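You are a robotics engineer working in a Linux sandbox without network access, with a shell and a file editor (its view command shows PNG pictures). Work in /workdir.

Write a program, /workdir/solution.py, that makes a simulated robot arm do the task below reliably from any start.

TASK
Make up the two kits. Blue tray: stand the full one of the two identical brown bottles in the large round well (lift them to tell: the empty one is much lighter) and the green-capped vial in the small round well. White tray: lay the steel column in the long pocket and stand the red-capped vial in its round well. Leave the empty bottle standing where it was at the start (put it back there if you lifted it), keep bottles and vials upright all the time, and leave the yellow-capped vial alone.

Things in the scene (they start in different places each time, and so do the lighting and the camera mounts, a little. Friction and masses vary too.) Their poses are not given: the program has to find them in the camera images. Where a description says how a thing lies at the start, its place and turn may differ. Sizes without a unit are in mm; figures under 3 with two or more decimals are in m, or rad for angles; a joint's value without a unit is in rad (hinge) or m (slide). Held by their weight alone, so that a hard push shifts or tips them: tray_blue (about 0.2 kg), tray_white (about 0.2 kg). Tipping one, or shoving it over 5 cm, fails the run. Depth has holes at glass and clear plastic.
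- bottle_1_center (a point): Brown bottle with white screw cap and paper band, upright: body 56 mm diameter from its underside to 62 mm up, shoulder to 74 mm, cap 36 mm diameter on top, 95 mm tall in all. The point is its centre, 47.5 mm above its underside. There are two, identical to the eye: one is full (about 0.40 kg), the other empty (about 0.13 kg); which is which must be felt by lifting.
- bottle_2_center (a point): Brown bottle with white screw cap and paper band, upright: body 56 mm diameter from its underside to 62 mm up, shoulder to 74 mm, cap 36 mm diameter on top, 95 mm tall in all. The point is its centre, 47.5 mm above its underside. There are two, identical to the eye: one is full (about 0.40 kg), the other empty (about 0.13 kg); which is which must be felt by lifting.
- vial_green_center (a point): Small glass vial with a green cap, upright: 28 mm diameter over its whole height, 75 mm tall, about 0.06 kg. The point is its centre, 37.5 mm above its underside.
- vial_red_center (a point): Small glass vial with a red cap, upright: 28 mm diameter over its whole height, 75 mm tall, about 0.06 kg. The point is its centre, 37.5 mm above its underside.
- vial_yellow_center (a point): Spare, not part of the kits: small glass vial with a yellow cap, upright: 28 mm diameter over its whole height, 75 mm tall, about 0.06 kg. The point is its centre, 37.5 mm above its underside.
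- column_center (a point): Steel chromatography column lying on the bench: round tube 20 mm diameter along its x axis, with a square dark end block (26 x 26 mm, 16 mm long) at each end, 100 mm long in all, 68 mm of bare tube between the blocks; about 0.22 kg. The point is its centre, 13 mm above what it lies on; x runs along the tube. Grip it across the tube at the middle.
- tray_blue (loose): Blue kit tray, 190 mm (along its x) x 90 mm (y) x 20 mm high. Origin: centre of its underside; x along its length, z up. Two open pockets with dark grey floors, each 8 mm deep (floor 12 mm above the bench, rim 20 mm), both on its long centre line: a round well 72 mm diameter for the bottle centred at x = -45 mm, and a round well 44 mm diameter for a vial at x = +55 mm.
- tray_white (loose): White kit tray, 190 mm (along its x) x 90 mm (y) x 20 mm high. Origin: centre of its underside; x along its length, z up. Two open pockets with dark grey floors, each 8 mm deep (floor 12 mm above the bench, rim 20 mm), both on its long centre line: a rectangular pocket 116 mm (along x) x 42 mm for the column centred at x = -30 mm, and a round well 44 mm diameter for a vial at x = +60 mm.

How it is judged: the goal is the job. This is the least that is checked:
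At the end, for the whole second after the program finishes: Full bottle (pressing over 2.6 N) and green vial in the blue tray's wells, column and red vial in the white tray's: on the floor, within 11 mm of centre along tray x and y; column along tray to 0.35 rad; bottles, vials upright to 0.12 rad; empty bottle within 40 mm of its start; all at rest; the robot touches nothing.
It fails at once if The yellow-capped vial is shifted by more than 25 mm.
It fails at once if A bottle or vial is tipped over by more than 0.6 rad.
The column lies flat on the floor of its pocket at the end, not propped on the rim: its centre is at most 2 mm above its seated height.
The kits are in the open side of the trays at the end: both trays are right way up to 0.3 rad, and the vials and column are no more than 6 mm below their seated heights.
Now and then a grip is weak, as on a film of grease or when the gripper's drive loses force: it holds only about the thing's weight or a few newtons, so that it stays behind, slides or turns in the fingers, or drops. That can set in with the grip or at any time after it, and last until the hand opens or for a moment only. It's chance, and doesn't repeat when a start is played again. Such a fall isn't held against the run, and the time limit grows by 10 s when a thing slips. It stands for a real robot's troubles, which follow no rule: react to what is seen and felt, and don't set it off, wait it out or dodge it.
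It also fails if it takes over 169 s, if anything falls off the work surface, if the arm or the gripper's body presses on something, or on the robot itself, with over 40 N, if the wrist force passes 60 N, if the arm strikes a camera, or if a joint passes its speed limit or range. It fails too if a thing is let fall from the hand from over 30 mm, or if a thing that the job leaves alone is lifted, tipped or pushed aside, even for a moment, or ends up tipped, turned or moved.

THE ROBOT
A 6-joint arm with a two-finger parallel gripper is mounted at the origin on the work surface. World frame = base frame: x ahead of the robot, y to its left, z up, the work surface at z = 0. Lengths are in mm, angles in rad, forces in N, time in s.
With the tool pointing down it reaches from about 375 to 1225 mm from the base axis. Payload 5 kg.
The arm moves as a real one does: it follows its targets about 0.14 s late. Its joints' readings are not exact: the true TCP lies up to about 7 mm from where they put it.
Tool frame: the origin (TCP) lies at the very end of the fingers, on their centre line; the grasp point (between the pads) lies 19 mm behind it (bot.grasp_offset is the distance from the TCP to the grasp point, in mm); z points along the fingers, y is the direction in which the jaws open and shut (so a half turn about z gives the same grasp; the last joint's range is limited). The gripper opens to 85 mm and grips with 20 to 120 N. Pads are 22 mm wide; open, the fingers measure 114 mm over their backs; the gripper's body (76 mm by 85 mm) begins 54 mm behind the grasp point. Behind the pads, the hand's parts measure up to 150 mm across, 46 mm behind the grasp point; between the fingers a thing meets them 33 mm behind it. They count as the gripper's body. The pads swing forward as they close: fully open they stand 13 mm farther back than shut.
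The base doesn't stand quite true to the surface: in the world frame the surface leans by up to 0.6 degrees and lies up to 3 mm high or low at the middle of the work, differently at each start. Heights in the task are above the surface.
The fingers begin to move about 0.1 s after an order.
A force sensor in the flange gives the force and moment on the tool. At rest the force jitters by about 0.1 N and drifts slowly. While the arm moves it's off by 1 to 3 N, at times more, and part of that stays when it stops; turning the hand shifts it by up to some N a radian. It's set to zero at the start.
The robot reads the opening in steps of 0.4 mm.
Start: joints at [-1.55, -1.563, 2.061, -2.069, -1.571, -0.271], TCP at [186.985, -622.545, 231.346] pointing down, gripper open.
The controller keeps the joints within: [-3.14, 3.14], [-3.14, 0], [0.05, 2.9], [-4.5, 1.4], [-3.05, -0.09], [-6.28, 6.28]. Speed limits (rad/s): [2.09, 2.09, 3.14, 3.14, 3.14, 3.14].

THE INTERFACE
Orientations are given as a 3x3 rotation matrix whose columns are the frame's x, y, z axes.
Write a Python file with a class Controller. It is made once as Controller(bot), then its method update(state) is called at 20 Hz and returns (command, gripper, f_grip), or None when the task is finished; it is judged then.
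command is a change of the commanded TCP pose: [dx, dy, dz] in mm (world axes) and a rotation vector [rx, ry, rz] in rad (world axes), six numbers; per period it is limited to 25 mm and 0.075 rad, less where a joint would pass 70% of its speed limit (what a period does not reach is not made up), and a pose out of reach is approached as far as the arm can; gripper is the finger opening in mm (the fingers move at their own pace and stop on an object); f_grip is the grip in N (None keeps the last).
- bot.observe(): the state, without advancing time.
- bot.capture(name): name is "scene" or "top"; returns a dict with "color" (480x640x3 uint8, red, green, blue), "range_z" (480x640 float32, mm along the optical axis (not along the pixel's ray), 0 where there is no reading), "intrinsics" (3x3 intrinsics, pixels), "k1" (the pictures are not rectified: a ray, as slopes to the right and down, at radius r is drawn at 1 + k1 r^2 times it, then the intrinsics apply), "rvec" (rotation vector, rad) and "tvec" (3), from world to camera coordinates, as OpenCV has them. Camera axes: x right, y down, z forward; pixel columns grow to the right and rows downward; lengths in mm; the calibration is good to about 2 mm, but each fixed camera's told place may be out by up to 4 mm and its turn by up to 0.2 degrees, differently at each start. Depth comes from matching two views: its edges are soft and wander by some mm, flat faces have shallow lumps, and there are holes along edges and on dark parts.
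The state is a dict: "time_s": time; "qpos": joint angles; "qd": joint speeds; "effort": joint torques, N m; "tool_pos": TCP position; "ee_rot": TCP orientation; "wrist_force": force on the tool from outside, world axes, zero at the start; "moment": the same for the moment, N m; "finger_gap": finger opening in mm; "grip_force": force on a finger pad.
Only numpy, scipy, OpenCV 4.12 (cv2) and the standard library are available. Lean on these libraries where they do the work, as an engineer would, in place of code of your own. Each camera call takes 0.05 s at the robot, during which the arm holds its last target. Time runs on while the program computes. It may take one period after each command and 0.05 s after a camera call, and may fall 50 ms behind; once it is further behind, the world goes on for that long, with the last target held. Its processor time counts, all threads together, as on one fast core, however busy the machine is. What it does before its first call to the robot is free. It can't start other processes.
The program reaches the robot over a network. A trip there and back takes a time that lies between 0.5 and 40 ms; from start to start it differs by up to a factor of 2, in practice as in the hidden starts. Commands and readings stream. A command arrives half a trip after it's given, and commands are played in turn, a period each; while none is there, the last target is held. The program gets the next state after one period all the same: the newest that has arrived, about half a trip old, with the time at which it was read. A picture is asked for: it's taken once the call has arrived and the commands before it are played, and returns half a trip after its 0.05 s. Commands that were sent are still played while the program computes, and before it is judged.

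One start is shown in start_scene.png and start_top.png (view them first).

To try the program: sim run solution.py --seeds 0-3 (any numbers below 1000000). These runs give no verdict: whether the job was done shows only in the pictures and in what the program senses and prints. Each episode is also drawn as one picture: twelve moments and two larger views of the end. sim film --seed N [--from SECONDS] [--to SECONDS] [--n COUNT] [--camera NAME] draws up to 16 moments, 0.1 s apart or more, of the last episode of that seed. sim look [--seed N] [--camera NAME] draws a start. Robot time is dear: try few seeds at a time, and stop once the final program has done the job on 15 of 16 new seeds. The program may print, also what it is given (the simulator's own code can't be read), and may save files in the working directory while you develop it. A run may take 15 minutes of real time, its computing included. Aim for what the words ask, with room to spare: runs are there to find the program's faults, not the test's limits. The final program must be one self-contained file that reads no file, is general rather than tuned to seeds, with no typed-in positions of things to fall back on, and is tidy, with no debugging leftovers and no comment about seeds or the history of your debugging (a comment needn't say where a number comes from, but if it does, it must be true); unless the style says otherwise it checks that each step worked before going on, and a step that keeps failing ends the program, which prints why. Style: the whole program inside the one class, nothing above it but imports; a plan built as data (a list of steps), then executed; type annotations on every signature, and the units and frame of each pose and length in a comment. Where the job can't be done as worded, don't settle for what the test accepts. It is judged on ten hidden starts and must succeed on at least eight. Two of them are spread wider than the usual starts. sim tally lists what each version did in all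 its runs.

View /workdir/start_scene.png

View /workdir/start_top.png

```bash
cd /workdir; ls -la; sim --help; sim run --help; sim look --help; sim film --help; nproc; python3 -V
```

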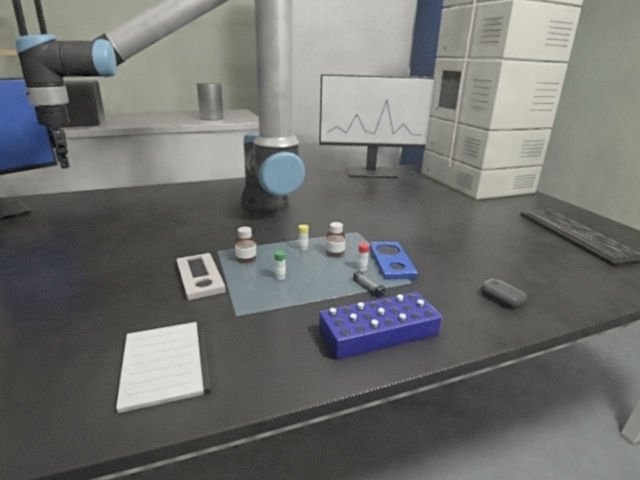

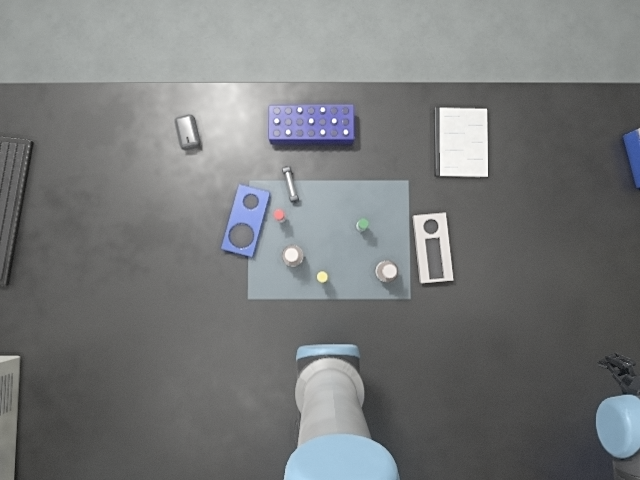

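```text
total 740
drwxr-xr-x  3 agent agent   4096 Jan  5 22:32 .
drwxr-xr-x 23 root  root    4096 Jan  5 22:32 ..
drwxr-xr-x  2 agent agent   4096 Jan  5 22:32 pics
-rw-r--r--  1 agent agent 394165 Jan  1  1970 start_scene.png
-rw-r--r--  1 agent agent 347474 Jan  1  1970 start_top.png
usage: sim [-h] {run,look,film,tally} ...

positional arguments:
  {run,look,film,tally}

options:
  -h, --help            show this help message and exit
usage: sim run [-h] [--seeds SEEDS] [--film] program

positional arguments:
  program

options:
  -h, --help     show this help message and exit
  --seeds SEEDS
  --film
usage: sim look [-h] [--seed SEED] [--camera CAMERA]

options:
  -h, --help       show this help message and exit
  --seed SEED
  --camera CAMERA
usage: sim film [-h] [--seed SEED] [--from START] [--to STOP] [--n N]
                [--camera CAMERA]

options:
  -h, --help       show this help message and exit
  --seed SEED
  --from START
  --to STOP
  --n N
  --camera CAMERA
4
Python 3.13.15
```

```bash
cd /workdir; mkdir -p data; cat > grab.py <<'E'
import numpy as np, pickle, time, os
class Controller:
    def __init__(s,bot): s.bot=bot
    def update(s,st):
        d={'st':st,'top':[s.bot.capture('top') for _ in range(6)],'scene':[s.bot.capture('scene') for _ in range(6)]}
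        n='data/%d.pkl'%int(abs(d['top'][0]['tvec'][0]*1000))
        pickle.dump(d,open(n,'wb')); print('FILE',n, s.bot.grasp_offset)
        return None
E
time sim run grab.py --seeds 0-11; ls data pics
```

```text
seed 0: ran (1.91 s)
  peaks (forces smoothed over 0.04 s; joint_speed as a share of its limit): {'wrist_N': 0.03, 'joint_speed': 0.0}
  printed:
    FILE data/24605.pkl 18.700000000000003
seed 1: ran (1.92 s)
  peaks (forces smoothed over 0.04 s; joint_speed as a share of its limit): {'wrist_N': 0.03, 'joint_speed': 0.0}
  printed:
    FILE data/44453.pkl 18.700000000000003
seed 2: ran (1.92 s)
  peaks (forces smoothed over 0.04 s; joint_speed as a share of its limit): {'wrist_N': 0.03, 'joint_speed': 0.0}
  printed:
    FILE data/13962.pkl 18.700000000000003
seed 3: ran (1.92 s)
  peaks (forces smoothed over 0.04 s; joint_speed as a share of its limit): {'wrist_N': 0.03, 'joint_speed': 0.0}
  printed:
    FILE data/37380.pkl 18.700000000000003
seed 4: ran (1.92 s)
  peaks (forces smoothed over 0.04 s; joint_speed as a share of its limit): {'wrist_N': 0.06, 'joint_speed': 0.0}
  printed:
    FILE data/34128.pkl 18.700000000000003
seed 5: ran (1.92 s)
  peaks (forces smoothed over 0.04 s; joint_speed as a share of its limit): {'wrist_N': 0.03, 'joint_speed': 0.0}
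  printed:
    FILE data/32184.pkl 18.700000000000003
seed 6: ran (1.91 s)
  peaks (forces smoothed over 0.04 s; joint_speed as a share of its limit): {'wrist_N': 0.03, 'joint_speed': 0.0}
  printed:
    FILE data/13236.pkl 18.700000000000003
seed 7: ran (1.92 s)
  peaks (forces smoothed over 0.04 s; joint_speed as a share of its limit): {'wrist_N': 0.03, 'joint_speed': 0.0}
  printed:
    FILE data/31178.pkl 18.700000000000003
seed 8: ran (1.91 s)
  peaks (forces smoothed over 0.04 s; joint_speed as a share of its limit): {'wrist_N': 0.04, 'joint_speed': 0.0}
  printed:
    FILE data/2682.pkl 18.700000000000003
seed 9: ran (1.92 s)
  peaks (forces smoothed over 0.04 s; joint_speed as a share of its limit): {'wrist_N': 0.03, 'joint_speed': 0.0}
  printed:
    FILE data/41735.pkl 18.700000000000003
seed 10: ran (1.92 s)
  peaks (forces smoothed over 0.04 s; joint_speed as a share of its limit): {'wrist_N': 0.03, 'joint_speed': 0.0}
  printed:
    FILE data/5270.pkl 18.700000000000003
seed 11: ran (1.92 s)
  peaks (forces smoothed over 0.04 s; joint_speed as a share of its limit): {'wrist_N': 0.02, 'joint_speed': 0.0}
  printed:
    FILE data/46862.pkl 18.700000000000003
12 run
data:
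13236.pkl
13962.pkl
24605.pkl
2682.pkl
31178.pkl
32184.pkl
34128.pkl
37380.pkl
41735.pkl
44453.pkl
46862.pkl
5270.pkl

pics:

real	0m20.660s
user	0m0.026s
sys	0m0.004s
```

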